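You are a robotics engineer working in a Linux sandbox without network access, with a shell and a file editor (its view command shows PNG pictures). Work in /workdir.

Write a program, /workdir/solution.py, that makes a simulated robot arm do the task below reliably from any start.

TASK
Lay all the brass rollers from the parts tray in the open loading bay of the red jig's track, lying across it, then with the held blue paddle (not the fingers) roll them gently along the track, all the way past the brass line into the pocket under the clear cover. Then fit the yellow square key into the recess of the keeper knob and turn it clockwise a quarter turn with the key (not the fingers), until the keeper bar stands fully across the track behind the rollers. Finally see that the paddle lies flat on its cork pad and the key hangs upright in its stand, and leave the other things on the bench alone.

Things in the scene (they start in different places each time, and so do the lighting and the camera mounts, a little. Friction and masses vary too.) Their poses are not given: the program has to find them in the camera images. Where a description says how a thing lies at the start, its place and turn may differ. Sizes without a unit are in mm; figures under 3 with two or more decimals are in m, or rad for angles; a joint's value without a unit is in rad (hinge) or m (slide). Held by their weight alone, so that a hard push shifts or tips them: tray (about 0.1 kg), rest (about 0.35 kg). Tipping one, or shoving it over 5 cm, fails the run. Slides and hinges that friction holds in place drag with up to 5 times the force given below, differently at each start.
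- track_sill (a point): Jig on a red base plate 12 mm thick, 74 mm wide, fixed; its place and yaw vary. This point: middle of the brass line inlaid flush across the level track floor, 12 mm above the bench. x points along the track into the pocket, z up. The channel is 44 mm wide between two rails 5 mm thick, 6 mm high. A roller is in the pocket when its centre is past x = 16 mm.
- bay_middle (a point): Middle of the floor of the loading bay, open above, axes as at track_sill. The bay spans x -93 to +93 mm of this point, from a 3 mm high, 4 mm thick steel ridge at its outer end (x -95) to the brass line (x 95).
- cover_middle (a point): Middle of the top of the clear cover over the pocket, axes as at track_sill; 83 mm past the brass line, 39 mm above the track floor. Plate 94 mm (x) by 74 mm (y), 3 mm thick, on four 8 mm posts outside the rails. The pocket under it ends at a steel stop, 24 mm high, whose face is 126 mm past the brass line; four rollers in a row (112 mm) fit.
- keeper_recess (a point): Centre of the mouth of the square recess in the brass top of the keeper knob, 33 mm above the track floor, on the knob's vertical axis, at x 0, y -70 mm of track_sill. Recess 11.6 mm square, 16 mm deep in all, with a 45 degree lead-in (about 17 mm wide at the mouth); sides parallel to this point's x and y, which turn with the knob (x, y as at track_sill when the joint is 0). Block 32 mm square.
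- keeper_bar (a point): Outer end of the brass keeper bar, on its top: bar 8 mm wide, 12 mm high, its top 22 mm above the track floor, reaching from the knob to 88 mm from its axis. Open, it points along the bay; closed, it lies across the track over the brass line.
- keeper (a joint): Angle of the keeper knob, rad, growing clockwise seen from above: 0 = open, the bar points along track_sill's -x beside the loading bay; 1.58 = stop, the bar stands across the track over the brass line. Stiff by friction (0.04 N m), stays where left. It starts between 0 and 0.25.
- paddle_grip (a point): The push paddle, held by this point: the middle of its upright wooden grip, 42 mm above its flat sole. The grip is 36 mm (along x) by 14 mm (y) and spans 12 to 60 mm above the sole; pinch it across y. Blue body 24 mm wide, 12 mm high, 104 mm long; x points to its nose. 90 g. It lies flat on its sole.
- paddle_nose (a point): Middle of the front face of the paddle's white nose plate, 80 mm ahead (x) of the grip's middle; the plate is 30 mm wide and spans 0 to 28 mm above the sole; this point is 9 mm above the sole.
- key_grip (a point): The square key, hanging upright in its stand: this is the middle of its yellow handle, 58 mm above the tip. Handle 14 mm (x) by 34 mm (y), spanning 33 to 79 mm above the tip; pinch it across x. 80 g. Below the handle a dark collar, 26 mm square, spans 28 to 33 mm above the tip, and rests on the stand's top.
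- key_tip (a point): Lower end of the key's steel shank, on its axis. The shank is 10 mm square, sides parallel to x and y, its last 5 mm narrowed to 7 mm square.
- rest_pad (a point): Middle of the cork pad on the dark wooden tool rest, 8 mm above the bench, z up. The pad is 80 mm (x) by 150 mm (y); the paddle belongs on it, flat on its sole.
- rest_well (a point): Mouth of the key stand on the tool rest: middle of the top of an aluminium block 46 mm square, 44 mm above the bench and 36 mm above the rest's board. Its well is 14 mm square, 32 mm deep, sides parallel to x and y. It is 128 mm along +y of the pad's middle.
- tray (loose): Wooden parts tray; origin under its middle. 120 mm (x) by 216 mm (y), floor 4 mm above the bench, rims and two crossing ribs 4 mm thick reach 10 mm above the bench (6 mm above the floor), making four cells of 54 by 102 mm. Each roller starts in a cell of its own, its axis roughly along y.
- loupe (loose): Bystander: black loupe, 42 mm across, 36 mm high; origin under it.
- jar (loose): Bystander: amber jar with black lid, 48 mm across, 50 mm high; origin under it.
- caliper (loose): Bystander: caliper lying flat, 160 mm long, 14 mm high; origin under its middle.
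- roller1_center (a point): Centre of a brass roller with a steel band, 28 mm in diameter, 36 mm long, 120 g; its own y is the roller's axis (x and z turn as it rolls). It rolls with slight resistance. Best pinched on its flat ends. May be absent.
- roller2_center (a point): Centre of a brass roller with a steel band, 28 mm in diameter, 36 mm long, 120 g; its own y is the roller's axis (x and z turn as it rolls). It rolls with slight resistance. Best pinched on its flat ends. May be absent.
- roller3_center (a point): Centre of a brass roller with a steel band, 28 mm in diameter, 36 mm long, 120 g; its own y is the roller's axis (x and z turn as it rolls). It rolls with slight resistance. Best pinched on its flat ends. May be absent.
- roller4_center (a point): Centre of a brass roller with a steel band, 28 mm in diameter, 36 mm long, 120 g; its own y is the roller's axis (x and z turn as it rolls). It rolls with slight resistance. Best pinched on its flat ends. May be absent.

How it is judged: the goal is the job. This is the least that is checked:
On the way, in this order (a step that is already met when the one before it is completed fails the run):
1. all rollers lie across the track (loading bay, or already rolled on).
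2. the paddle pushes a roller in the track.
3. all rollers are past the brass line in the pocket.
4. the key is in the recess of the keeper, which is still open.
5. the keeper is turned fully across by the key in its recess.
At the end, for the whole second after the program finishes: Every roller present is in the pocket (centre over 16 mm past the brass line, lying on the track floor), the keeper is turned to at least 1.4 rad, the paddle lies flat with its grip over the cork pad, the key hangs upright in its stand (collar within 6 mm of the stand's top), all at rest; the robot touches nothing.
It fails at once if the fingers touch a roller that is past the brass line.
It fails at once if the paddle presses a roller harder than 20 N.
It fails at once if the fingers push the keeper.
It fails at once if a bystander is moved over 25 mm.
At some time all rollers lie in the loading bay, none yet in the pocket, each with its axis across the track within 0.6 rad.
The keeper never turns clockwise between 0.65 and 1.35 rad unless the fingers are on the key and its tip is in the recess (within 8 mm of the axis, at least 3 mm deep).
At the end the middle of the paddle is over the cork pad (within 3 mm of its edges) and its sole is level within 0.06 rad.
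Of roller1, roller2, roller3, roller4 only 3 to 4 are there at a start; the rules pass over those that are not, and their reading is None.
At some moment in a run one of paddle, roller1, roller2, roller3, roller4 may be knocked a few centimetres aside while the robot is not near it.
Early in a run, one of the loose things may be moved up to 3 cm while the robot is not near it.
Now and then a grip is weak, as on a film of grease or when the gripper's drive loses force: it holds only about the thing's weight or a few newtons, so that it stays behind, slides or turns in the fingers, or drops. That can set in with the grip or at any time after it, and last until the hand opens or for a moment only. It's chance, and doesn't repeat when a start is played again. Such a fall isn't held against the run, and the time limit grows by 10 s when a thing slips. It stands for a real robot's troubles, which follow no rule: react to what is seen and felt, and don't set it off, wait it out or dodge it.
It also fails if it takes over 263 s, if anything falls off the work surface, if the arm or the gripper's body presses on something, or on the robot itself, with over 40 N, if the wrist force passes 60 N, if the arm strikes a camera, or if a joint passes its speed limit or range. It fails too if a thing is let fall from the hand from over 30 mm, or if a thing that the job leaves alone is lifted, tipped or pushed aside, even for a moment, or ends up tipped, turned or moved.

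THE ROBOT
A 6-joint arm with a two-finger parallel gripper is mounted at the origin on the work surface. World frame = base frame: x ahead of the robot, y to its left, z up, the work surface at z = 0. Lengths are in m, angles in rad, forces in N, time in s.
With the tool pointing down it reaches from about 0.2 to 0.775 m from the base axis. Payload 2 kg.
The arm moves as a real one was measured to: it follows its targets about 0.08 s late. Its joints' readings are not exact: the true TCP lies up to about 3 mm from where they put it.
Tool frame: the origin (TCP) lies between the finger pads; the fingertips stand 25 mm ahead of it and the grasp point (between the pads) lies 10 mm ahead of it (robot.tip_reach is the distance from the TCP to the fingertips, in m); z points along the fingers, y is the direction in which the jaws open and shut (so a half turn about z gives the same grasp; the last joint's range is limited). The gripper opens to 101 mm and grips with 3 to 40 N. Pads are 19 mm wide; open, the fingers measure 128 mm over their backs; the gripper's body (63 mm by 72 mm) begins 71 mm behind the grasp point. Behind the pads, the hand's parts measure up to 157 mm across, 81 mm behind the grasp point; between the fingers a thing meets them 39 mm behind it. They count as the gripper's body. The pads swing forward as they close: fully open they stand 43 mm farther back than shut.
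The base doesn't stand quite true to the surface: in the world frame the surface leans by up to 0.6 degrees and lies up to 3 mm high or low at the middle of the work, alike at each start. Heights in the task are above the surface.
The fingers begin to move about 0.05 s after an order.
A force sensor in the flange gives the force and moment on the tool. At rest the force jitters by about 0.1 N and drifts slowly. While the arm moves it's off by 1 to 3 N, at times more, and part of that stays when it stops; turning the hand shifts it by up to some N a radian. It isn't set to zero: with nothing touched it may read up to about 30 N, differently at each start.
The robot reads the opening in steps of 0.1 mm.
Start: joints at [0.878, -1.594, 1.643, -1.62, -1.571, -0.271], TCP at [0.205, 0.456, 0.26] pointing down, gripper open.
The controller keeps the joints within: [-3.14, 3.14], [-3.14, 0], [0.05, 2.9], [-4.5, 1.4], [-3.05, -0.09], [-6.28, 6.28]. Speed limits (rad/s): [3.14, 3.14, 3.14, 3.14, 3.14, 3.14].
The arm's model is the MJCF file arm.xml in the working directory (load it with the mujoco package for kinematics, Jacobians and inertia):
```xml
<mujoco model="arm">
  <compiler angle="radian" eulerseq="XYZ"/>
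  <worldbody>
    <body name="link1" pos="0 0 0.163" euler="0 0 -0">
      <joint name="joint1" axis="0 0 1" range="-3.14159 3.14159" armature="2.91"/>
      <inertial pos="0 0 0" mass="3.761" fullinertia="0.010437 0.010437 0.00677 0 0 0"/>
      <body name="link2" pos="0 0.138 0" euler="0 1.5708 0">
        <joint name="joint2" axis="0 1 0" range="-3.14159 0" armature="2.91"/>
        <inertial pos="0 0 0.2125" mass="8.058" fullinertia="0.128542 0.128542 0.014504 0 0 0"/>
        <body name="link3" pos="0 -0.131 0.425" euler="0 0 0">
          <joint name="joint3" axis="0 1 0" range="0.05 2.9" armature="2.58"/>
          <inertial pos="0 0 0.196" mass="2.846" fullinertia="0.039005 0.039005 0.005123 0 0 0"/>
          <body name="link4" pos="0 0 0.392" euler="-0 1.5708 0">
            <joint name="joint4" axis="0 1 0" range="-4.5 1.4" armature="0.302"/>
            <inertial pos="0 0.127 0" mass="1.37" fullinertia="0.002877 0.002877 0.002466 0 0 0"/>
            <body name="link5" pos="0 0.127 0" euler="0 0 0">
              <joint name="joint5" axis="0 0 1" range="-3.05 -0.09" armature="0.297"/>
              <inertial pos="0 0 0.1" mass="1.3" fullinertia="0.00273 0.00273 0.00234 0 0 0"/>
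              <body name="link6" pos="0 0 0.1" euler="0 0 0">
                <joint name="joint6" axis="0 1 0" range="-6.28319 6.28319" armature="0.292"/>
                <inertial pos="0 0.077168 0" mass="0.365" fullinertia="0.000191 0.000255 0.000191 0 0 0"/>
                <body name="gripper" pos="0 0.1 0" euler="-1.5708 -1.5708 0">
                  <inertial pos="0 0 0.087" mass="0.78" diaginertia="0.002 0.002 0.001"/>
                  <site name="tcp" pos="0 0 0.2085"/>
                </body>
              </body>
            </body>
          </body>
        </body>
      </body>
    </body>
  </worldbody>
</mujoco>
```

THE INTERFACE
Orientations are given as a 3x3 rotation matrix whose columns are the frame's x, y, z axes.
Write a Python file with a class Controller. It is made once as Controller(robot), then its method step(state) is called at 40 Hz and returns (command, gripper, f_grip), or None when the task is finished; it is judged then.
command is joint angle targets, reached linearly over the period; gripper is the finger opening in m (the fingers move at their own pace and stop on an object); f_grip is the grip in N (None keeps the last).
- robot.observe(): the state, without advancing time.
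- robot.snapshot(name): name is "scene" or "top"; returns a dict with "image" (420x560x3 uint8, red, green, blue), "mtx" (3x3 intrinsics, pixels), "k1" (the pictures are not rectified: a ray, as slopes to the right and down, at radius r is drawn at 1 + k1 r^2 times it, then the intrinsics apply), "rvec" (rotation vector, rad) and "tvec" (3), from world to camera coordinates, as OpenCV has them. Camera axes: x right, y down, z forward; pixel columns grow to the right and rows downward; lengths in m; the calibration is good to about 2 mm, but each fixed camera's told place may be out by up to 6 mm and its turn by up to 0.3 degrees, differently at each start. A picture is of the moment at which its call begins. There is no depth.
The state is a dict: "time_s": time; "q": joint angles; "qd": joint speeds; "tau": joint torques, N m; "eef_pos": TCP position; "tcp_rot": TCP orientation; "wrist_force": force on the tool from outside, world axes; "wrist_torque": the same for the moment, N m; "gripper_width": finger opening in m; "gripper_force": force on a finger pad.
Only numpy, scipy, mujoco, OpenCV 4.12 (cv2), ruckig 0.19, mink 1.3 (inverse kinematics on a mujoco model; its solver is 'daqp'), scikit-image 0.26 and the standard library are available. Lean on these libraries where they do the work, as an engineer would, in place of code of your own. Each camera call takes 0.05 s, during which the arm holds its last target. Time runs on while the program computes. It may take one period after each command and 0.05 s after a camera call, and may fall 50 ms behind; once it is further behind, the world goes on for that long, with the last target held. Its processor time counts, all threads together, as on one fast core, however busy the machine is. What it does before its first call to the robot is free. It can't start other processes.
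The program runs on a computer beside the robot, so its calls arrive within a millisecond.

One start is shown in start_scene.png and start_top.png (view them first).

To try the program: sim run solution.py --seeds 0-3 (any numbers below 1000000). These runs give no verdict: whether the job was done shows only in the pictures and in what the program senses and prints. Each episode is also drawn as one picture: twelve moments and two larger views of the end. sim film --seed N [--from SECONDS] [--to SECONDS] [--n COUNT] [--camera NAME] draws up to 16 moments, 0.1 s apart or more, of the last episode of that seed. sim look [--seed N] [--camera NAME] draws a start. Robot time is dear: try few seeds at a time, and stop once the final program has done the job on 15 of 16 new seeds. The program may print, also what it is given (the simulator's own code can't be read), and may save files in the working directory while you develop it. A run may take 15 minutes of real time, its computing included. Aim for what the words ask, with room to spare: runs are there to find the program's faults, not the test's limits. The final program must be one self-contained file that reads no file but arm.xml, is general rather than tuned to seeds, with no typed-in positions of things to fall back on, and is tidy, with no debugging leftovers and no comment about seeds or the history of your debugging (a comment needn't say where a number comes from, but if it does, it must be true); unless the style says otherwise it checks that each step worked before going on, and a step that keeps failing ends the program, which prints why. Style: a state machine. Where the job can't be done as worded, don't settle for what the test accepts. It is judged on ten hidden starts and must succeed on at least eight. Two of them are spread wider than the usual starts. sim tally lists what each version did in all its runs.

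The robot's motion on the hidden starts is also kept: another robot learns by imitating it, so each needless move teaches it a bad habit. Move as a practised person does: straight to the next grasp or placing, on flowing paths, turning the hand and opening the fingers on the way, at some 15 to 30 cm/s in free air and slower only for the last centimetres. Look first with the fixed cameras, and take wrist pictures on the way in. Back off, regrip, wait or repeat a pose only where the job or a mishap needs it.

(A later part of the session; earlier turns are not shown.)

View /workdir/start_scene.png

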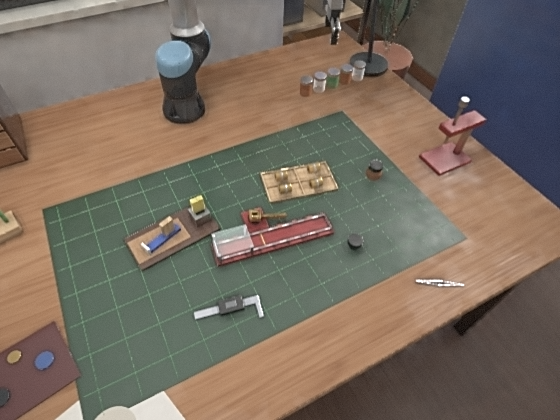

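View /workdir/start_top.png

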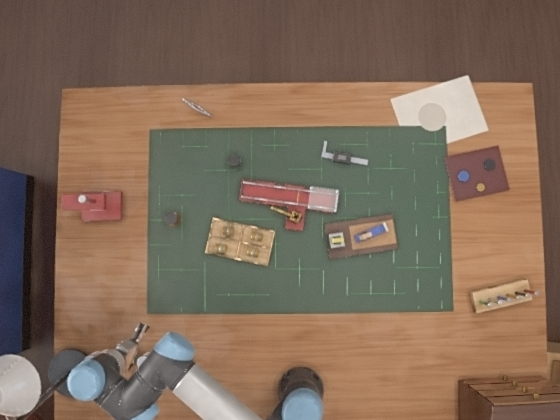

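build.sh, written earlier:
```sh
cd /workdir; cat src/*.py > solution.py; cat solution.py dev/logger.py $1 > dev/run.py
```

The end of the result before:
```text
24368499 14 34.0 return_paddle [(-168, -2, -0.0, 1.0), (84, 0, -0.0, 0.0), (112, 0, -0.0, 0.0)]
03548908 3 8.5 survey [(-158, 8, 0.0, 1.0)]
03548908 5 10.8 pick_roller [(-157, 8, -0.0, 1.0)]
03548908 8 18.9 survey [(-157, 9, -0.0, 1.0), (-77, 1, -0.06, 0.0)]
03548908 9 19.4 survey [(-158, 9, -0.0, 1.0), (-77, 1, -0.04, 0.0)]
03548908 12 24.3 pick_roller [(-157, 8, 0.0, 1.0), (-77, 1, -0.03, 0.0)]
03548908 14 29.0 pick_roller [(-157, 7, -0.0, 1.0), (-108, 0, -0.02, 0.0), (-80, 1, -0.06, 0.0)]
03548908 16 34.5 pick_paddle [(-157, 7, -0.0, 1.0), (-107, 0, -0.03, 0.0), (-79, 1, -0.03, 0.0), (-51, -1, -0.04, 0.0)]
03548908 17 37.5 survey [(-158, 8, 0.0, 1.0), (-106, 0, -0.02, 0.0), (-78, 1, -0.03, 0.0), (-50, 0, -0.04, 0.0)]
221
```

```bash
cd /workdir && dev/py dev/looks.py 1799224143524368499 33 36 4; sim film --seed 3 --from 32.2 --to 34.2 --n 8 --camera scene
```

View /tmp/a.png

```text
14 34.0 return_paddle keeper 0.06 [(-168, -4, -0.03), (84, 0, 0.0), (112, 0, 0.0)] []
15 35.5 push keeper 0.06 [(-168, -4, -0.03), (84, 0, 0.0), (112, 0, 0.0)] []
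picture: /workdir/pics/part_4_3.png
```

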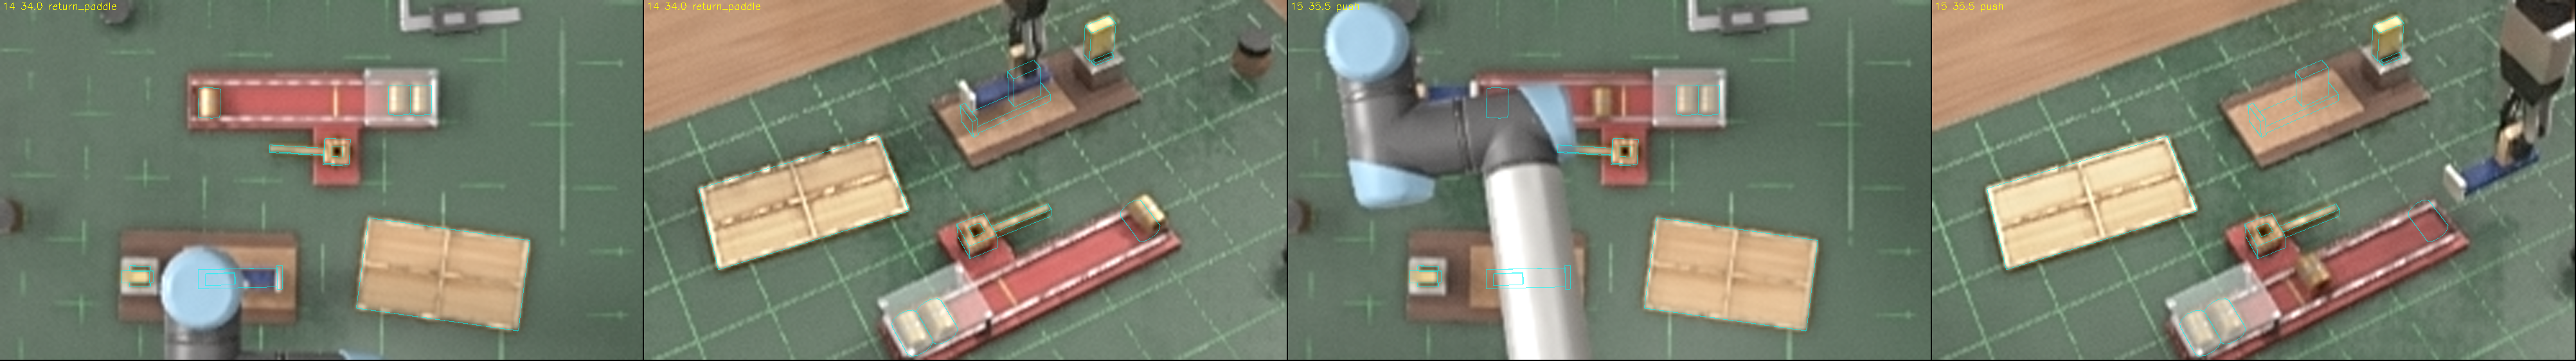

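```bash
cd /workdir && dev/py - <<'E'
from sub import *
sub(S,"""            # Highlights can pass for the steel band, so only the outline's colour counts here.
""","",
"""            T = max(roller_lies(self.jig @ pose(x)),
                    key=lambda T: explained_by(views, [(PLAIN_ROLLER, U) for U in (T, *others)], (CHROMA,)))
""","""            # It lies straight unless each camera says otherwise. Highlights mislead, so only colour counts.
            lies = roller_lies(self.jig @ pose(x))
            scores = np.array([[explained_by(view, [(PLAIN_ROLLER, U) for U in (T, *others)], (CHROMA,))
                                for view in views] for T in lies])
            T = lies[(scores - scores[0]).min(1).argmax()]
""","T[0, 3] < -0.016 and","T[0, 3] < -0.024 and")
between(B,"def explained_by(","def fit_flat(",'''def explained_by(view, items, channels):
    """How much of the picture's contrast a drawing explains as it stands."""
    comparison = Comparison(view, items, 0, lambda v: v.free, channels)
    comparison.match(items)
    return comparison.explained


''')
E
dev/py dev/t15.py;  sh dev/build.sh dev/x1.py; sim run dev/run.py --seeds 9,10,13,14 | grep -v drawn
```

```text
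03548908 9 19.4 survey [(-158, 6, -0.69, 0.0), (-77, 1, -0.04, 0.0)]
03548908 14 29.0 pick_roller [(-157, 7, -0.0, 1.0), (-108, 0, -0.02, 0.0), (-80, 1, -0.06, 0.0)]
03548908 16 34.5 pick_paddle [(-157, 7, -0.0, 1.0), (-107, 0, -0.03, 0.0), (-79, 1, -0.03, 0.0), (-51, -1, -0.04, 0.0)]
221
seed 9: ran (104.08 s, 3.86 s of it while the program computed)
  peaks (forces smoothed over 0.04 s; joint_speed as a share of its limit): {'wrist_N': 24.51, 'joint_speed': 0.65}
  printed:
    id 1799224930380058291
       INJECT ('lay_roller', 1) 0.48 at 5.8 [579.35 152.87  95.71]
    [   6.2 s] lay_roller: the roller slipped out of the fingers
       INJECT ('lay_roller', 3) 1.26 at 17.0 [666.56 116.85  84.79]
    [  17.3 s] lay_roller: the roller slipped out of the fingers
       INJECT ('push', 1) 1.00 at 34.0 [ 551.59 -113.73  166.13]
    [  34.3 s] push: the paddle slipped out of the fingers
    [  50.6 s] the paddle has moved in the fingers
       INJECT ('insert_key', 1) 0.66 at 70.1 [ 536.02 -124.76  153.51]
    [  70.4 s] insert_key: the key slipped out of the fingers
       press_in short 0.0 shift [-0.22  0.  ] 1.5 s
       press_in short 0.0 shift [-0.  -0.4] 0.9 s
       turned, keeper 1.58 shift [-0.08 -0.58]
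       press_in short 0.0 shift [0. 0.] 1.6 s
    [ 102.6 s] done: 4 rollers are in the pocket, the keeper is closed and the tools are back
    first_look@0 approach@1 pickR@4 layR@5 recover@6 survey@7 pickR@9 layR@11 pickR@13 layR@16 recover@17 survey@18 pickR@20 layR@22 pickR@25 layR@27 pick_paddle@30 push@33 recover@34 survey@35 pick_paddle@36 set_aside@40 survey@42 pick_paddle@43 return_paddle@48 survey@52 pick_paddle@53 push@56 return_paddle@64 pick_key@67 insert_key@69 recover@70 survey@71 pick_key@72 set_aside@76 survey@78 pick_key@80 return_key@84 pick_key@89 insert_key@92 turn_key@95 return_key@98 final_check@102 end@103
       end: keeper 1.58 track [28, 56, 84, 112] paddle [-0.33 25.21 42.  ]
seed 10: ran (54.66 s, 2.63 s of it while the program computed)
  peaks (forces smoothed over 0.04 s; joint_speed as a share of its limit): {'wrist_N': 15.33, 'joint_speed': 0.47}
  printed:
    id 1799224930215402684
       INJECT ('lay_roller', 1) 0.89 at 6.5 [545.39 -20.11 100.66]
    [   6.8 s] lay_roller: the roller slipped out of the fingers
       INJECT ('lay_roller', 3) 1.25 at 18.5 [637.21 -31.4  100.66]
    [  18.8 s] lay_roller: the roller slipped out of the fingers
    [  34.5 s] pick_roller: the fingers met something beside the roller
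    [  39.0 s] pick_roller: the fingers met something beside the roller
    [  43.5 s] pick_roller: the fingers met something beside the roller
    [  48.0 s] pick_roller: the fingers met something beside the roller
    [  53.4 s] pick_roller: the fingers closed to 35 mm, not on the roller
    [  53.4 s] stopped: pick_roller keeps failing: the fingers closed to 35 mm, not on the roller
    first_look@0 approach@1 pickR@4 layR@6 recover@7 survey@7 pickR@9 layR@12 pickR@15 layR@17 recover@19 survey@19 pickR@21 layR@25 approach@27 survey@30 pickR@31 recover@34 survey@35 pickR@37 recover@39 survey@39 pickR@41 recover@44 survey@44 pickR@46 recover@48 survey@48 pickR@50 end@53
       end: keeper 0.21 track [-113, -85] paddle [-4.13 31.58 42.  ]
seed 13: ran (114.61 s, 3.56 s of it while the program computed)
  peaks (forces smoothed over 0.04 s; joint_speed as a share of its limit): {'wrist_N': 14.45, 'joint_speed': 0.69}
  printed:
    id 1799224930481262484
       INJECT ('lay_roller', 1) 0.89 at 6.4 [547.43  49.37 100.66]
    [   6.8 s] lay_roller: the roller slipped out of the fingers
       INJECT ('lay_roller', 3) 1.25 at 20.7 [608.42  45.05 100.66]
    [  21.1 s] lay_roller: the roller slipped out of the fingers
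       INJECT ('push', 1) 1.02 at 39.0 [670.59 273.81 113.76]
    [  39.1 s] the paddle has moved in the fingers
    [  39.5 s] return_paddle: the paddle slipped out of the fingers
       INJECT ('insert_key', 1) 1.32 at 73.1 [571.4  124.24 154.94]
    [  73.4 s] insert_key: the key slipped out of the fingers
       press_in short 4.0 shift [-0.46 -0.08] 2.4 s
       press_in short 0.0 shift [0.   0.49] 0.9 s
       turned, keeper 1.58 shift [ 0.73 -0.2 ]
       press_in short 0.0 shift [0. 0.] 1.5 s
    [ 113.2 s] done: 3 rollers are in the pocket, the keeper is closed and the tools are back
    first_look@0 approach@1 pickR@4 layR@6 recover@7 survey@7 pickR@11 layR@14 pickR@16 layR@19 recover@21 survey@22 pickR@24 layR@27 pickR@29 layR@32 approach@35 pick_paddle@36 push@38 return_paddle@39 recover@39 survey@40 pick_paddle@41 set_aside@45 survey@48 pick_paddle@50 return_paddle@54 survey@57 pick_paddle@59 push@62 return_paddle@67 pick_key@69 insert_key@72 recover@73 survey@74 pick_key@75 set_aside@78 survey@81 pick_key@82 return_key@87 pick_key@93 insert_key@96 turn_key@99 return_key@102 final_check@106 pick_paddle@107 return_paddle@110 final_check@112 end@113
       end: keeper 1.58 track [56, 84, 112] paddle [-0.79 24.83 42.  ]
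seed 14: stopped at 62.33 s: the arm or the gripper's body pressed on something with over 40 N (62.33 s, 4.32 s of it while the program computed)
  peaks (forces smoothed over 0.04 s; joint_speed as a share of its limit): {'wrist_N': 9.19, 'joint_speed': 0.67}
  printed:
    id 1799224930525502575
       INJECT ('lay_roller', 1) 0.81 at 5.9 [618.11 183.84 100.66]
    [   6.3 s] lay_roller: the roller slipped out of the fingers
       INJECT ('lay_roller', 3) 1.11 at 20.7 [641.01 140.09 100.31]
    [  21.1 s] lay_roller: the roller slipped out of the fingers
       INJECT ('push', 1) 0.64 at 44.8 [457.03 -89.7  163.12]
    [  45.1 s] push: the paddle slipped out of the fingers
    [  61.8 s] the paddle has moved in the fingers
4 run
```

```bash
cd /workdir && dev/py dev/looks.py 1799224930215402684 24 36 3; cp /tmp/a.png /tmp/b.png;  dev/py dev/looks.py 1799224930525502575 54 70 3; dev/py - <<'E'
from util2 import *
R=read(1799224930215402684);trace(R,33.9,34.5,3);print(R['end'][0]['loose'])
R=read(1799224930525502575);trace(R,61.5,64,3);print(R['tick'][-1][0]['q'])
import cv2;cv2.imwrite('/tmp/c.png',np.vstack([cv2.imread('/tmp/b.png'),cv2.imread('/tmp/a.png')]))
E
```

View /tmp/c.png

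```text
10 24.2 pick_roller keeper 0.14 [(-116, 0, 0.01)] [(429.0, -176.0, 18.0, -0.07)]
11 27.3 lay_roller keeper 0.14 [(-116, 0, 0.01), (-83, 0, 0.0)] [(430.0, -176.0, 18.0, -0.07)]
12 29.5 approach keeper 0.14 [(-116, 0, 0.01), (-83, 0, 0.0)] [(430.0, -176.0, 18.0, -0.07)]
13 30.8 survey keeper 0.14 [(-112, 0, 0.02), (-84, 0, 0.0)] [(650.0, -2.0, 26.0, 2.07)]
14 31.4 survey keeper 0.14 [(-112, 0, 0.02), (-84, 0, 0.0)] [(650.0, -2.0, 26.0, 2.07)]
31 54.7 survey keeper 0.18 [(-174, -1, 0.12), (-146, 0, -0.04), (-118, 0, -0.02), (-90, -4, 0.0)] []
32 58.5 pick_paddle keeper 0.18 [(-174, -1, 0.12), (-146, 0, -0.04), (-118, 0, -0.02), (-90, -4, 0.0)] []
33 61.8 return_paddle keeper 0.18 [(-174, -1, 0.12), (-146, 0, -0.04), (-118, 0, -0.02), (-90, -4, 0.0)] []
33.92 pick_roller [649.53  -2.01  63.18] [0.5 0. ] [ 0.   -0.01  2.81] [0. 0. 0. 0. 0. 0.] 38.0 0.0
34.00 pick_roller [649.53  -2.01  60.93] [0.5 0. ] [-0.   -0.01  2.81] [-0.68 -0.21  0.31  0.01 -0.02 -0.01] 38.0 0.0
34.08 pick_roller [649.53  -2.01  58.68] [0.5 0. ] [ 0.   -0.01  2.81] [-0.4  -0.51  0.28  0.01 -0.02 -0.01] 38.0 0.0
34.15 pick_roller [649.53  -2.01  56.43] [0.5 0. ] [ 0.01 -0.    2.81] [-0.96 -0.26  0.62  0.   -0.03 -0.02] 38.0 0.0
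34.23 pick_roller [649.53  -2.01  54.18] [0.5 0. ] [0.   0.01 2.81] [-1.21 -0.37  0.34  0.02 -0.03 -0.03] 38.0 0.0
34.30 pick_roller [649.53  -2.01  51.93] [0.5 0. ] [ 0.   -0.    2.81] [-1.08 -0.53  0.43  0.03 -0.02 -0.02] 38.0 0.0
34.38 pick_roller [649.68  -2.03  54.29] [ 0.5 -0. ] [ 0.21 -0.04 -1.01] [-3.87 -0.48 19.63  0.42  1.42  0.06] 38.1 10.0
34.45 pick_roller [649.68  -2.03  54.29] [ 0.5 -0. ] [ 0.22 -0.1   0.13] [-1.34 -0.91  2.18  0.03  0.27  0.01] 38.0 0.9
[]
61.55 return_paddle [ 420.5  -149.09   96.72] [-0.13 -0.78] [ 0.2   0.52 13.5 ] [0. 0. 0. 0. 0. 0.] 35.2 33.8
61.62 return_paddle [ 420.47 -149.15   91.63] [-0.13 -0.78] [-0.16  0.13  7.29] [0.61 0.3  0.17 0.04 0.01 0.02] 35.2 33.8
61.70 return_paddle [ 420.47 -149.15   90.41] [-0.13 -0.79] [-0.24  0.14  2.12] [-0.19  1.14  0.28  0.04 -0.03  0.04] 35.2 33.8
61.77 return_paddle [ 420.47 -149.15   90.35] [-0.13 -0.79] [-0.16  0.08  0.04] [-0.28  1.23  0.85  0.02 -0.09  0.03] 35.2 33.8
62.02 return_paddle [ 420.13 -149.11   89.54] [-0.13 -0.79] [ 0.29 -0.01  0.69] [-0.31  0.92  1.81  0.04 -0.15  0.04] 35.2 33.8
62.09 return_paddle [ 418.52 -148.9    85.66] [-0.13 -0.79] [ 1.64 -0.2   3.96] [ 0.23  0.81  1.87  0.02 -0.22  0.04] 35.2 33.8
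62.17 return_paddle [ 415.3  -148.49   77.39] [-0.13 -0.79] [ 3.62 -0.54  9.23] [ 0.66  0.25  1.88 -0.   -0.29  0.02] 35.2 33.8
62.24 return_paddle [ 412.14 -148.09   68.02] [-0.13 -0.79] [ 4.06 -0.64 11.52] [ 0.94  0.88  0.99 -0.01 -0.21  0.02] 35.2 33.8
62.32 return_paddle [ 413.65 -148.31   72.86] [-0.13 -0.79] [-0.66  0.08 -2.52] [-10.48  20.69  -9.16   2.27   2.1    1.98] 35.2 33.9
[-1.16 -1.84  2.83 -3.05 -0.92 -0.87]
```

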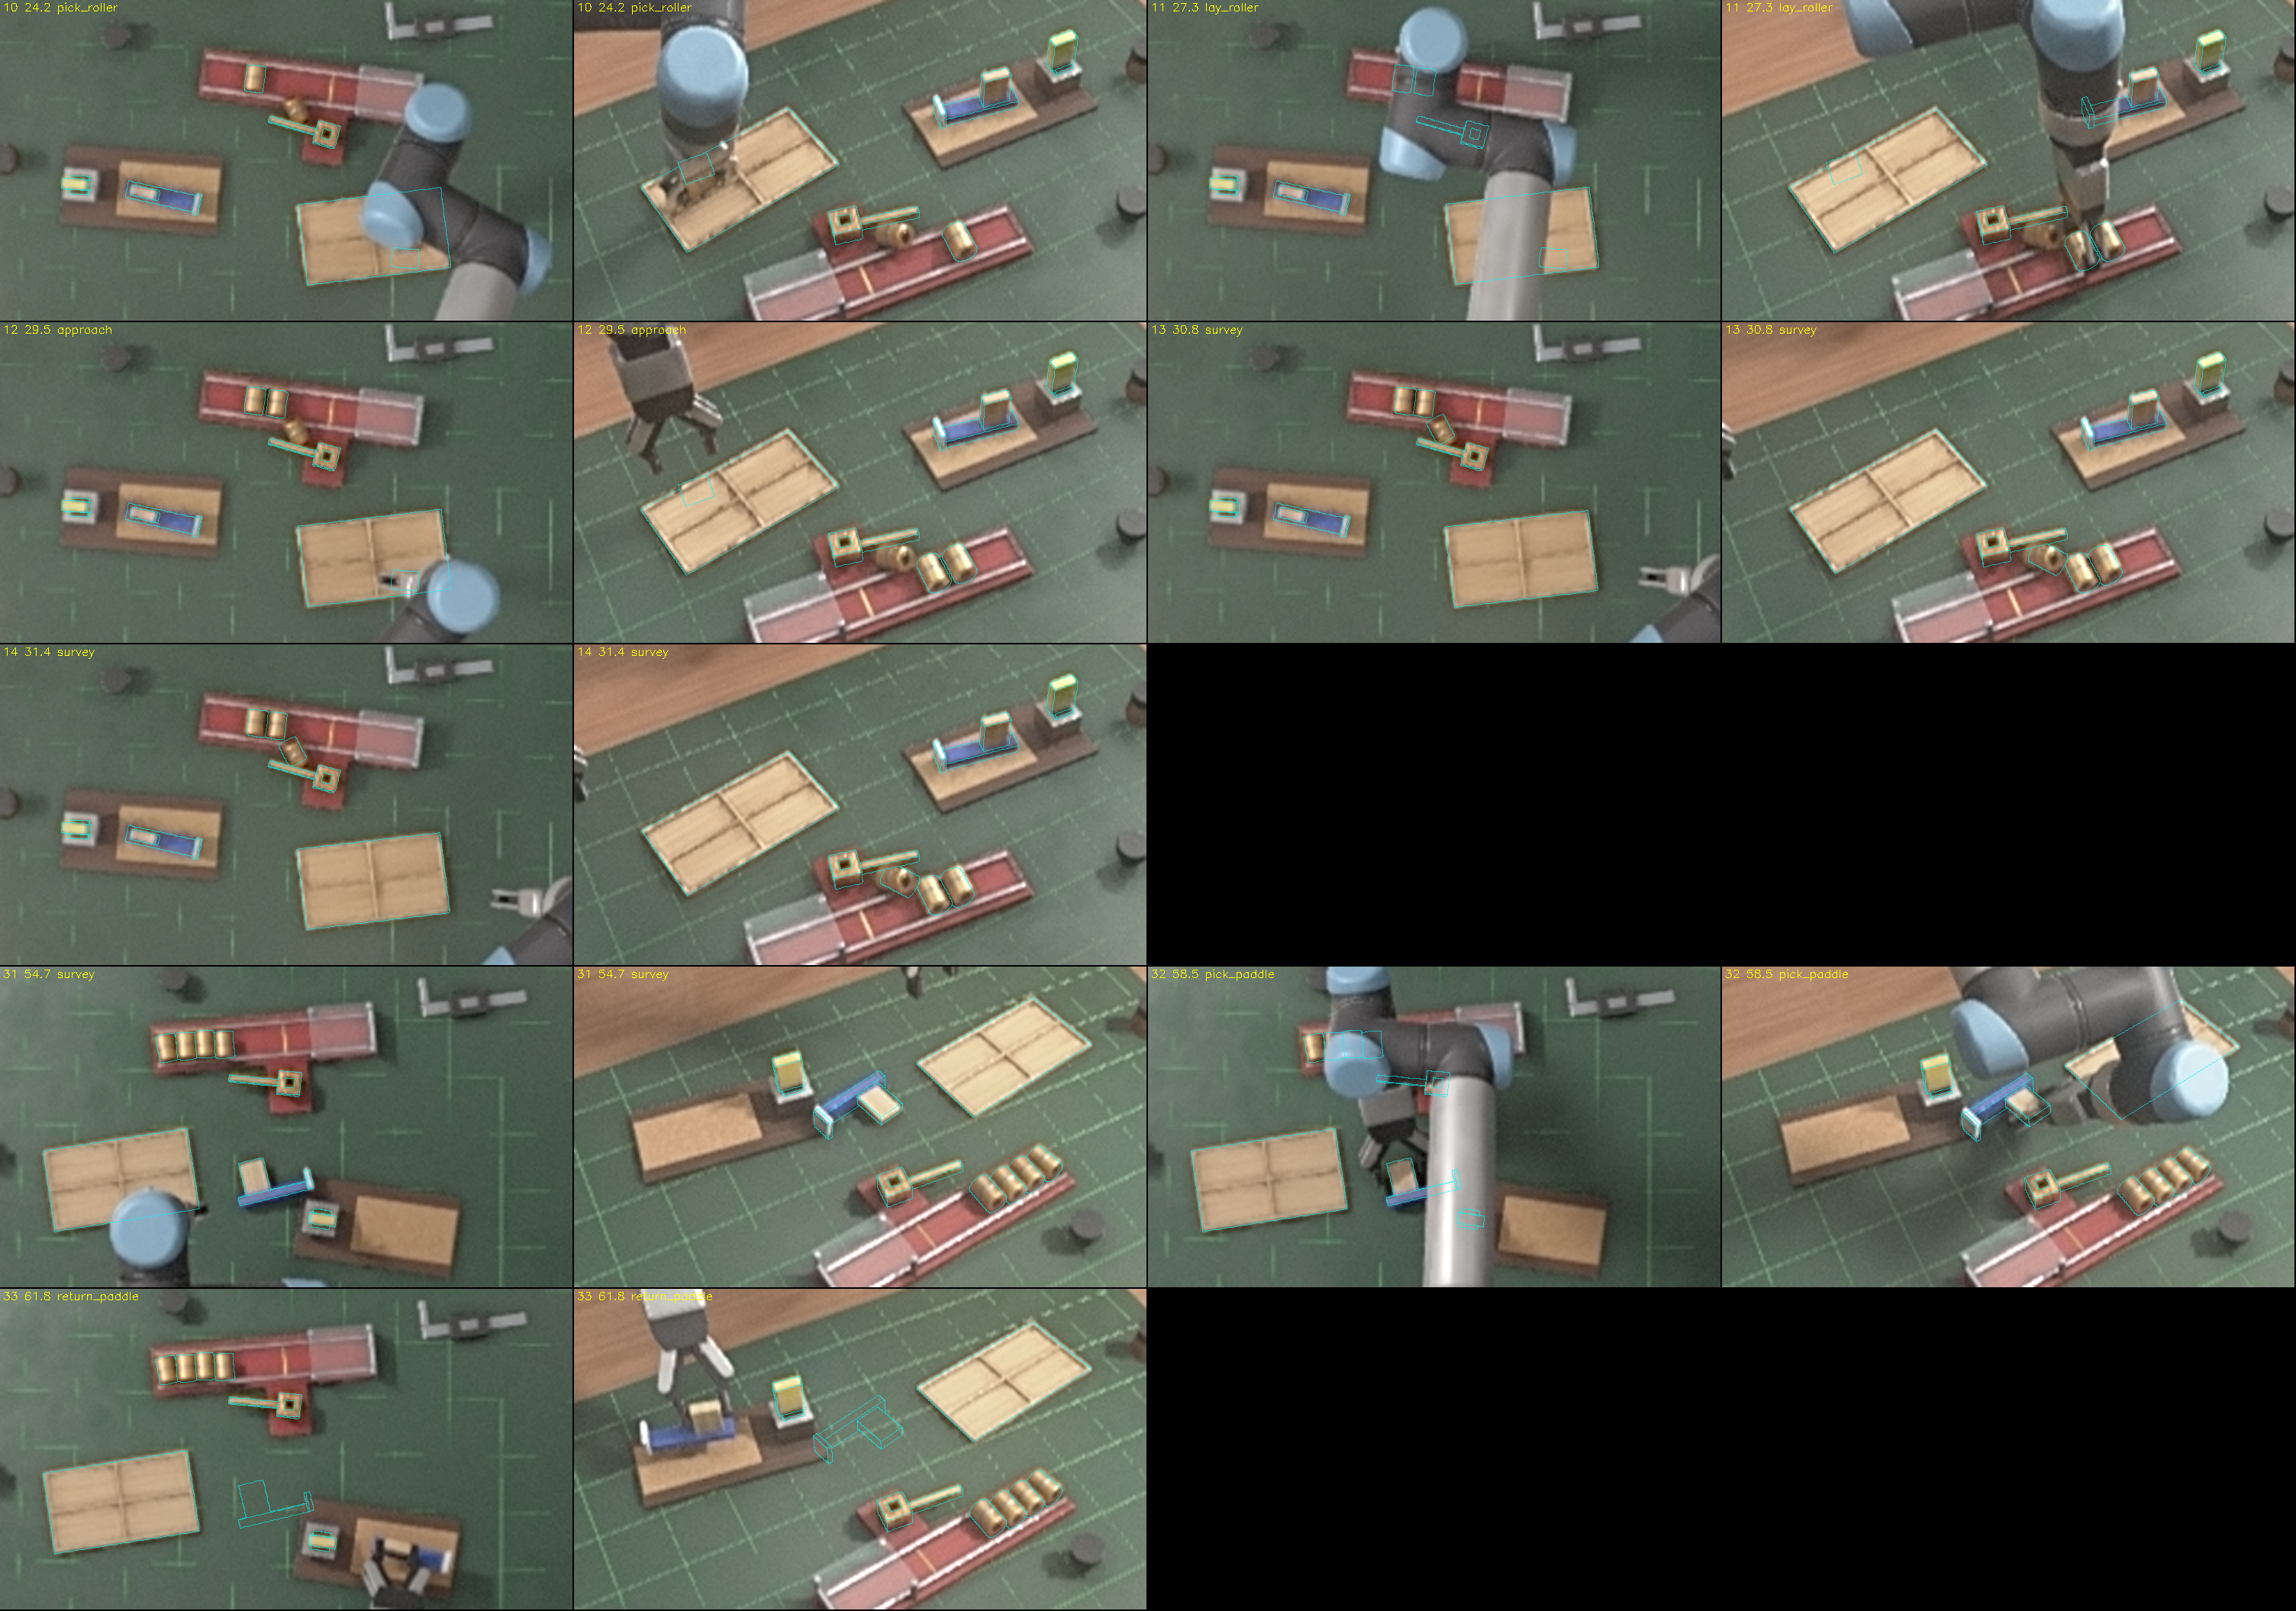

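```bash
cd /workdir && dev/py - <<'E'
from sub import *
sub(C,'''or None if they are out of reach."""
        swing = np.arctan2(h[1], h[0]) - np.arctan2(self.target[1], self.target[0])
        return self.arm.solve(self.q + (swing, 0, 0, 0, 0, swing - h[3] + self.target[3]), hand_pose(h))
''','''or None if they are out of reach
        or fold the wrist up against the shoulder."""
        swing = np.arctan2(h[1], h[0]) - np.arctan2(self.target[1], self.target[0])
        q = self.arm.solve(self.q + (swing, 0, 0, 0, 0, swing - h[3] + self.target[3]), hand_pose(h))
        return q if q is not None and q[2] < 2.55 else None
''',
"""            places = [scene.rest @ pose(0, 0, SOLE + 0.0003, yaw) @ pose(-0.025) for yaw in (np.pi / 2, -np.pi / 2)]
            return min((self.carrying(T) for T in places), key=lambda h: abs(h[3] - self.target[3]))
""","""            places = [scene.rest @ pose(0, 0, SOLE + 0.0003, yaw) @ pose(-0.025) for yaw in (np.pi / 2, -np.pi / 2)]
            return self.carrying(places)
""",
"self.carrying(scene.jig @ slot @ pose(z=0.0003), np.pi)","self.carrying(turns(scene.jig @ slot @ pose(z=0.0003), 2))",
"self.carrying(scene.jig @ rigid((0, tilt, 0), (x, 0, 0.0055)) @ pose(-NOSE, 0, SOLE))","self.carrying([scene.jig @ rigid((0, tilt, 0), (x, 0, 0.0055)) @ pose(-NOSE, 0, SOLE)])",
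"self.carrying(scene.knob() @ MOUTH, np.pi / 2, yaw)","self.carrying(turns(scene.knob() @ MOUTH, 4), yaw)",
"self.carrying(scene.knob() @ MOUTH, np.pi / 2)","self.carrying(turns(scene.knob() @ MOUTH, 4))",
"self.carrying(scene.rest @ WELL @ pose(z=WELL_DEPTH), np.pi / 2, self.held.hand[3])","self.carrying(turns(scene.rest @ WELL @ pose(z=WELL_DEPTH), 4), self.held.hand[3])",
"self.carrying(place, np.pi if kind is A_ROLLER else 2 * np.pi)","self.carrying(turns(place, 2 if kind is A_ROLLER else 1))",
"""            if self.joints_for(grasp.hand) is not None:
""","""            is_new = all(np.linalg.norm((grasp.hand - h) * METRIC) > 0.012 for h in self.failed_grasps)
            if is_new and self.joints_for(grasp.hand) is not None:
""",
"""        if not (yield from path):
""","""        if not (yield from path):
            self.failed_grasps += [grasp.hand] * (not grasp.proper)
""",
"        self.interrupted = None\n","        self.interrupted = None  # the state that had the last mishap\n        self.failed_grasps = []\n",
"""            if not self.plan_grasp(kind, U).makeshift:
""","""            if not self.plan_grasp(kind, U).makeshift:
""")
between(C,"    def carrying(","    def reach_for(",'''    def carrying(self, poses, yaw=None):
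        """Hand values that bring the held thing to one of these poses, with the hand's yaw as near as may be to this."""
        yaw = self.target[3] if yaw is None else yaw
        options = sorted((hand_values(T @ inverse(self.in_hand), yaw) for T in poses), key=lambda h: abs(h[3] - yaw))
        options += [h - (0, 0, 0, 2 * np.pi * np.sign(h[3]), 0) for h in options]
        return next((h for h in options if self.joints_for(h) is not None), options[0])

''')
sub(C,"self.failed_grasps += [grasp.hand] * (not grasp.proper)","if not grasp.roomy:\n                self.failed_grasps.append(grasp.hand)")
sub(B,"def apart(A, B):",'''def turns(T, count):
    """T turned about the vertical in this many even steps."""
    return [nudged(T, 0, 0, 2 * np.pi * k / count) for k in range(count)]


def apart(A, B):''')
sub(S,"            lies = roller_lies(self.jig @ pose(x))\n","            lies = roller_lies(self.jig @ pose(x)) + [self.jig @ pose(x, y) @ STANDING for y in (-0.007, 0.007)]\n")
sub(C,"""            for turn in (0, np.pi / 2, -np.pi / 2, np.pi):
                U = nudged(T, *(spot - T[:3, 3])[:2], turn, -corners[:, 2].min())
""","""            for U in turns(nudged(T, *(spot - T[:3, 3])[:2], dz=-corners[:, 2].min()), 4):
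""")
E
dev/py dev/t15.py; dev/py - <<'E'
from util2 import *
for f in logs()[4:]:
    R=read(f);q=np.array([t[0]['q'] for t in R['tick']]);print(f[-12:-4],q.max(0),q.min(0))
E
```

```text
03548908 9 19.4 survey [(-158, 6, -0.69, 0.0), (-77, 1, -0.04, 0.0)]
03548908 14 29.0 pick_roller [(-157, 7, -0.0, 1.0), (-108, 0, -0.02, 0.0), (-80, 1, -0.06, 0.0)]
03548908 16 34.5 pick_paddle [(-157, 7, -0.0, 1.0), (-107, 0, -0.03, 0.0), (-79, 1, -0.03, 0.0), (-51, -1, -0.04, 0.0)]
301
24368499 [ 0.88 -0.96  2.19 -1.62 -1.56  1.78] [-0.68 -1.86  1.26 -2.24 -1.68 -0.56]
54664852 [ 0.88 -0.92  2.14 -1.62 -1.56 -0.27] [-0.8  -1.86  1.19 -2.24 -1.58 -3.57]
58254405 [ 0.88 -0.99  2.14 -1.62 -1.56  2.81] [-0.84 -1.91  1.3  -2.24 -1.63 -0.83]
33456268 [ 0.88 -0.97  2.22 -1.62 -1.56  2.37] [-0.79 -1.87  1.27 -2.24 -1.58 -0.42]
59451801 [ 0.88 -0.99  2.1  -1.62 -1.56  2.61] [-0.69 -1.89  1.29 -2.23 -1.58 -0.46]
65163055 [ 0.88 -0.9   2.09 -1.62 -1.56  1.82] [-0.76 -1.67  1.13 -2.23 -1.58 -0.28]
65767485 [ 0.88 -0.83  2.14 -1.62 -1.56 -0.27] [-0.58 -1.77  1.02 -2.21 -1.57 -3.07]
68511217 [ 0.88 -1.17  1.82 -1.62 -1.56  0.03] [-0.01 -1.63  1.55 -2.16 -1.57 -0.87]
02031072 [ 0.88 -0.99  2.16 -1.62 -1.56  1.71] [-0.76 -1.71  1.28 -2.24 -1.58 -0.29]
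26214316 [ 0.88 -1.18  1.83 -1.62 -1.56  0.81] [ 0.03 -1.63  1.57 -2.17 -1.57 -0.28]
03843448 [ 0.88 -0.84  2.23 -1.62 -1.17 -0.27] [-0.87 -1.92  1.08 -2.24 -1.71 -3.32]
19048229 [ 0.88 -0.99  2.16 -1.61 -0.73  3.16] [-0.88 -1.63  1.27 -2.44 -1.72 -1.72]
80022032 [ 0.88 -0.34  2.09 -0.6  -0.85  0.12] [-0.89 -1.79  0.16 -2.41 -2.38 -4.72]
85217236 [ 0.88 -0.61  2.07 -1.   -1.44  3.42] [-0.68 -1.67  0.77 -2.23 -2.03 -0.93]
03548908 [ 0.88 -0.83  2.47 -1.07 -0.97  3.16] [-1.07 -1.82  1.17 -3.08 -1.85 -2.16]
03559120 [ 0.88 -0.62  2.56 -1.27 -1.37  0.08] [-1.24 -1.92  0.9  -3.62 -2.32 -2.4 ]
30411979 [ 0.88 -0.55  2.07 -0.82 -1.17  0.27] [-0.87 -1.65  0.6  -3.09 -2.12 -5.37]
00174619 [ 0.88 -0.55  2.23 -0.65 -0.83  3.49] [-0.87 -1.87  0.66 -2.77 -2.36 -0.46]
15402684 [ 0.88 -1.    2.23 -1.58 -1.56 -0.27] [-0.87 -1.93  1.36 -2.24 -1.82 -2.38]
80058291 [ 0.88 -0.82  2.65 -1.04 -0.97  3.17] [-1.07 -1.8   1.14 -3.38 -2.03 -2.91]
81262484 [ 0.88 -0.78  2.44 -1.14 -0.93  1.73] [-0.63 -2.02  0.91 -3.51 -2.23 -4.9 ]
25502575 [ 0.88 -0.82  2.83 -1.06 -0.92  0.08] [-1.16 -2.09  1.16 -3.05 -1.77 -3.09]
```

```bash
cd /workdir && dev/py - <<'E'
from util2 import *
for id,ii in ((1799224656403548908,(3,5,8,12,20)),(1799224143524368499,(14,))):
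  R=read(id)
  for i in ii:
    S=scene_at(R,i,False);pl=S.track_places('top');x=pl[0];print(i,pl,S.track_places('scene'))
    lies = roller_lies(S.jig @ pose(x)) + [S.jig @ pose(x, y) @ STANDING for y in (-0.007, 0.007)]
    for ch in ((CHROMA,),(LUMA,CHROMA)):
      sc=np.array([[explained_by(v,[(PLAIN_ROLLER,T)]+[(PLAIN_ROLLER,S.jig@pose(u,0,.014)) for u in pl[1:] if u-x<.045],ch) for v in S.views.values()] for T in lies]);print(((sc-sc[0])/1000).T.round().tolist(),sc[0].round(-3))
E
```

```text
3 [-0.16] [-0.17]
[[0.0, -1.0, 2.0, -1.0, -4.0, -21.0, 20.0], [0.0, -40.0, -38.0, -6.0, 15.0, 29.0, -11.0]] [24000. 82000.]
[[0.0, -24.0, -20.0, -19.0, -13.0, -36.0, 53.0], [0.0, -16.0, -38.0, -29.0, -12.0, 59.0, 32.0]] [42000. 90000.]
5 [-0.16] [-0.17]
[[0.0, -3.0, -3.0, -4.0, -1.0, -19.0, 23.0], [0.0, -33.0, -32.0, -6.0, 14.0, 18.0, -10.0]] [22000. 99000.]
[[0.0, -21.0, -13.0, -12.0, -5.0, -22.0, 52.0], [0.0, -2.0, -6.0, -15.0, 2.0, 38.0, 26.0]] [ 28000. 105000.]
8 [-0.16 -0.08] [-0.16 -0.08]
[[0.0, -2.0, -2.0, -2.0, -2.0, -18.0, 21.0], [0.0, -31.0, -28.0, -4.0, 13.0, 17.0, -7.0]] [22000. 97000.]
[[0.0, -16.0, -3.0, -6.0, -1.0, -12.0, 51.0], [0.0, -0.0, -7.0, -19.0, 1.0, 37.0, 29.0]] [18000. 98000.]
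12 [-0.16 -0.08] [-0.16 -0.08]
[[0.0, -2.0, -3.0, -3.0, -2.0, -18.0, 22.0], [0.0, -33.0, -36.0, -10.0, 10.0, 20.0, -16.0]] [ 22000. 102000.]
[[0.0, -22.0, -11.0, -10.0, -4.0, -19.0, 48.0], [0.0, -11.0, -19.0, -25.0, -4.0, 38.0, 19.0]] [ 24000. 109000.]
20 [-0.17 -0.14 -0.07 -0.05] [-0.17 -0.14 -0.07 -0.05]
[[0.0, 0.0, 3.0, 5.0, -29.0, -34.0, -14.0], [0.0, -94.0, -127.0, -51.0, -32.0, -7.0, -84.0]] [174000. 379000.]
[[0.0, -29.0, -42.0, -26.0, -67.0, -78.0, 16.0], [0.0, -54.0, -132.0, -68.0, -46.0, 43.0, -77.0]] [392000. 453000.]
14 [-0.17  0.08  0.11] [-0.17  0.08  0.11]
[[0.0, -17.0, -27.0, -22.0, -27.0, -29.0, -45.0], [0.0, -22.0, -9.0, 4.0, 29.0, 43.0, -19.0]] [87000. 76000.]
[[0.0, -158.0, -268.0, -72.0, -81.0, -64.0, -194.0], [0.0, -49.0, -80.0, -88.0, -61.0, -55.0, -147.0]] [350000. 139000.]
```

```bash
cd /workdir && dev/py - <<'E'
from sub import *
between(S,"        places = self.track_places(\"top\")","    def crooked(",'''        top, places = self.views["top"], self.track_places("top")
        if places is None:
            return False
        self.track = [pose(x, 0, RADIUS) for x in places]
        for k, x in enumerate(places[places < 0]):
            others = [self.jig @ T for T in self.track if 0 < abs(T[0, 3] - x) < 0.045]
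            lies = roller_lies(self.jig @ pose(x)) + [self.jig @ pose(x, y) @ STANDING for y in (-0.007, 0.007)]
            # A highlight can pass for the steel band, so only the coloured outline decides how it lies.
            T = max(lies, key=lambda T: explained_by(top, [(PLAIN_ROLLER, U) for U in (T, *others)], (CHROMA,)))
            T, _ = fit_flat([top], ROLLER, T, FROM_CLOSE[:2], [(ROLLER, U) for U in others])
            self.track[k] = inverse(self.jig) @ T
            self.track[k][0, 3] = x
        return True

''')
E
sed -i 's/logs()\[4:\]/logs()/' dev/t15.py; dev/py dev/t15.py;  dev/py - <<'E'
from util2 import *
m=[]
for f in logs():
    R=read(f);last=None
    for i,L in enumerate(R['look']):
        if i==0: continue
        S=scene_at(R,i,False);S.lifted={'paddle':THE_PADDLE,'key':THE_KEY}.get(L['held']);pl=S.track_places('top')
        if pl is None or (last is not None and len(last)==len(pl) and (len(pl)==0 or np.abs(last-pl).max()<.003)): continue
        last=pl
        for x in pl[pl<0]:
            lies = roller_lies(S.jig @ pose(x)) + [S.jig @ pose(x, y) @ STANDING for y in (-0.007, 0.007)]
            sc=np.array([explained_by(S.views['top'],[(PLAIN_ROLLER,T)]+[(PLAIN_ROLLER,S.jig@pose(u,0,.014)) for u in pl if 0<abs(u-x)<.045],(CHROMA,)) for T in lies])
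            m.append((round((sc[1:].max()-sc[0])/1000),int(sc[1:].argmax()+1),f[-12:-4],i,round(x*1e3)))
print(len(m),sorted(m)[::-1][:30])
E
```

```text
03548908 3 8.5 survey [(-158, 12, -0.0, 1.0)]
03548908 5 10.8 pick_roller [(-157, 12, -0.0, 1.0)]
03548908 7 15.4 pick_roller [(-157, 12, 0.0, 1.0), (-117, 0, -0.02, 0.0)]
03548908 8 18.9 survey [(-157, 13, 0.0, 1.0), (-77, 1, -0.06, 0.0)]
03548908 9 19.4 survey [(-158, 12, 0.0, 1.0), (-77, 1, -0.04, 0.0)]
03548908 12 24.3 pick_roller [(-157, 12, -0.0, 1.0), (-77, 1, -0.03, 0.0)]
03548908 14 29.0 pick_roller [(-157, 12, -0.0, 1.0), (-108, 0, -0.02, 0.0), (-80, 1, -0.06, 0.0)]
03548908 16 34.5 pick_paddle [(-157, 12, -0.0, 1.0), (-107, 0, -0.03, 0.0), (-79, 1, -0.03, 0.0), (-51, -1, -0.04, 0.0)]
03548908 17 37.5 survey [(-158, 12, 0.0, 1.0), (-106, 0, -0.02, 0.0), (-78, 1, -0.03, 0.0), (-50, 0, -0.04, 0.0)]
03548908 18 40.9 pick_paddle [(-165, -2, -1.0, 0.0), (-137, -2, 0.11, 0.0), (-75, 1, -0.04, 0.0), (-47, 0, -0.05, 0.0)]
03548908 19 43.6 set_aside [(-166, -2, -1.0, 0.0), (-138, -2, 0.12, 0.0), (-75, 1, -0.04, 0.0), (-47, 0, -0.06, 0.0)]
03548908 23 53.6 return_paddle [(-165, -2, -1.0, 0.0), (-137, -2, 0.09, 0.0), (-75, 1, -0.04, 0.0), (-47, 0, -0.05, 0.0)]
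363
230 [(22, 6, '03548908', 14, -157), (21, 6, '03548908', 16, -157), (21, 6, '03548908', 8, -157), (20, 6, '03548908', 3, -158), (19, 6, '03548908', 7, -157), (4, 2, '03548908', 18, -165), (1, 6, '03559120', 14, -1), (-2, 2, '80022032', 16, -173), (-3, 3, '80022032', 18, -173), (-3, 3, '80022032', 14, -173), (-3, 2, '80022032', 10, -173), (-4, 3, '80022032', 18, -52), (-4, 3, '03548908', 16, -79), (-4, 2, '25502575', 27, -110), (-4, 1, '81262484', 16, -82), (-5, 3, '30411979', 11, -117), (-5, 1, '19048229', 12, -104), (-6, 3, '80058291', 14, -84), (-6, 1, '80058291', 17, -146), (-6, 1, '65163055', 6, -114), (-6, 1, '19048229', 10, -105), (-7, 3, '80022032', 16, -85), (-7, 1, '25502575', 25, -85), (-7, 1, '25502575', 17, -174), (-7, 1, '03843448', 8, -157), (-8, 6, '80022032', 9, -145), (-8, 3, '19048229', 12, -75), (-8, 2, '81848273', 10, -31), (-8, 1, '80022032', 16, -117), (-8, 1, '65767485', 10, -82)]
```

```bash
cd /workdir && dev/py - <<'E'
from sub import *
sub(S,"""            # A highlight can pass for the steel band, so only the coloured outline decides how it lies.
            T = max(lies, key=lambda T: explained_by(top, [(PLAIN_ROLLER, U) for U in (T, *others)], (CHROMA,)))
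""","""            # A highlight can pass for the steel band, so only the coloured outline decides how it lies.
            scores = [explained_by(top, [(PLAIN_ROLLER, U) for U in (T, *others)], (CHROMA,)) for T in lies]
            T = lies[np.argmax(scores) if max(scores) > scores[0] + 8000 else 0]
""")
E
cat > dev/x2.py <<'E'

_Log=Controller
class Controller(_Log):
    "lays the first roller askew and forces the tail-up push"
    def __init__(s,robot):
        super().__init__(robot); s._k=0; s.scene.blocked_behind_bay=lambda t: True
    def lay_roller(s):
        s._k+=1
        if s._k==1:
            import random; a=random.choice((.8,1.4)); print('   SKEW',a); s.in_hand=s.in_hand@pose(yaw=a)@pose(z=-.004)
        return (yield from super().lay_roller())
E
sh dev/build.sh dev/x2.py; sim run dev/run.py --seeds 15-17 | grep -v drawn
```

```text
seed 15: ran (55.61 s, 1.83 s of it while the program computed)
  peaks (forces smoothed over 0.04 s; joint_speed as a share of its limit): {'wrist_N': 6.89, 'joint_speed': 0.64}
  printed:
    id 1799225381745942393
       SKEW 1.4
       press_in short 0.0 shift [-0.09 -1.01] 1.0 s
       turned, keeper 1.58 shift [ 1.77 -0.77]
       press_in short 0.0 shift [0. 0.] 1.5 s
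    [  54.2 s] done: 3 rollers are in the pocket, the keeper is closed and the tools are back
    first_look@0 approach@1 pickR@4 layR@5 pickR@7 layR@9 pickR@12 set_aside@14 survey@17 pickR@18 layR@21 pickR@23 layR@25 pick_paddle@28 push@31 return_paddle@38 pick_key@41 insert_key@43 turn_key@47 return_key@50 final_check@53 end@54
       end: keeper 1.58 track [56, 84, 112] paddle [-1.61 24.41 42.  ]
seed 16: ran (66.09 s, 1.99 s of it while the program computed)
  peaks (forces smoothed over 0.04 s; joint_speed as a share of its limit): {'wrist_N': 4.31, 'joint_speed': 0.69}
  printed:
    id 1799225381815420723
       SKEW 1.4
       press_in short 0.0 shift [ 0.29 -0.08] 0.9 s
       turned, keeper 1.58 shift [ 0.53 -0.67]
       press_in short 0.0 shift [0. 0.] 1.5 s
    [  64.7 s] done: 4 rollers are in the pocket, the keeper is closed and the tools are back
    first_look@0 approach@1 pickR@4 layR@6 pickR@8 layR@11 pickR@14 set_aside@17 survey@20 pickR@21 layR@24 pickR@26 layR@29 pickR@32 layR@35 approach@38 pick_paddle@41 push@42 return_paddle@48 pick_key@51 insert_key@53 turn_key@57 return_key@60 final_check@64 end@65
       end: keeper 1.58 track [28, 56, 84, 112] paddle [-2.61 25.7  42.  ]
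seed 17: ran (19.11 s, 1.41 s of it while the program computed)
  peaks (forces smoothed over 0.04 s; joint_speed as a share of its limit): {'wrist_N': 4.53, 'joint_speed': 0.48}
  printed:
    id 1799225381847625086
       SKEW 0.8
    [  17.8 s] stopped: the fingers can't get at the roller
    first_look@0 approach@1 pickR@3 layR@5 pickR@7 layR@10 pickR@12 layR@15 end@18
       end: keeper 0.13 track [-114, -86, -50] paddle [12.62 21.38 42.  ]
3 run
```

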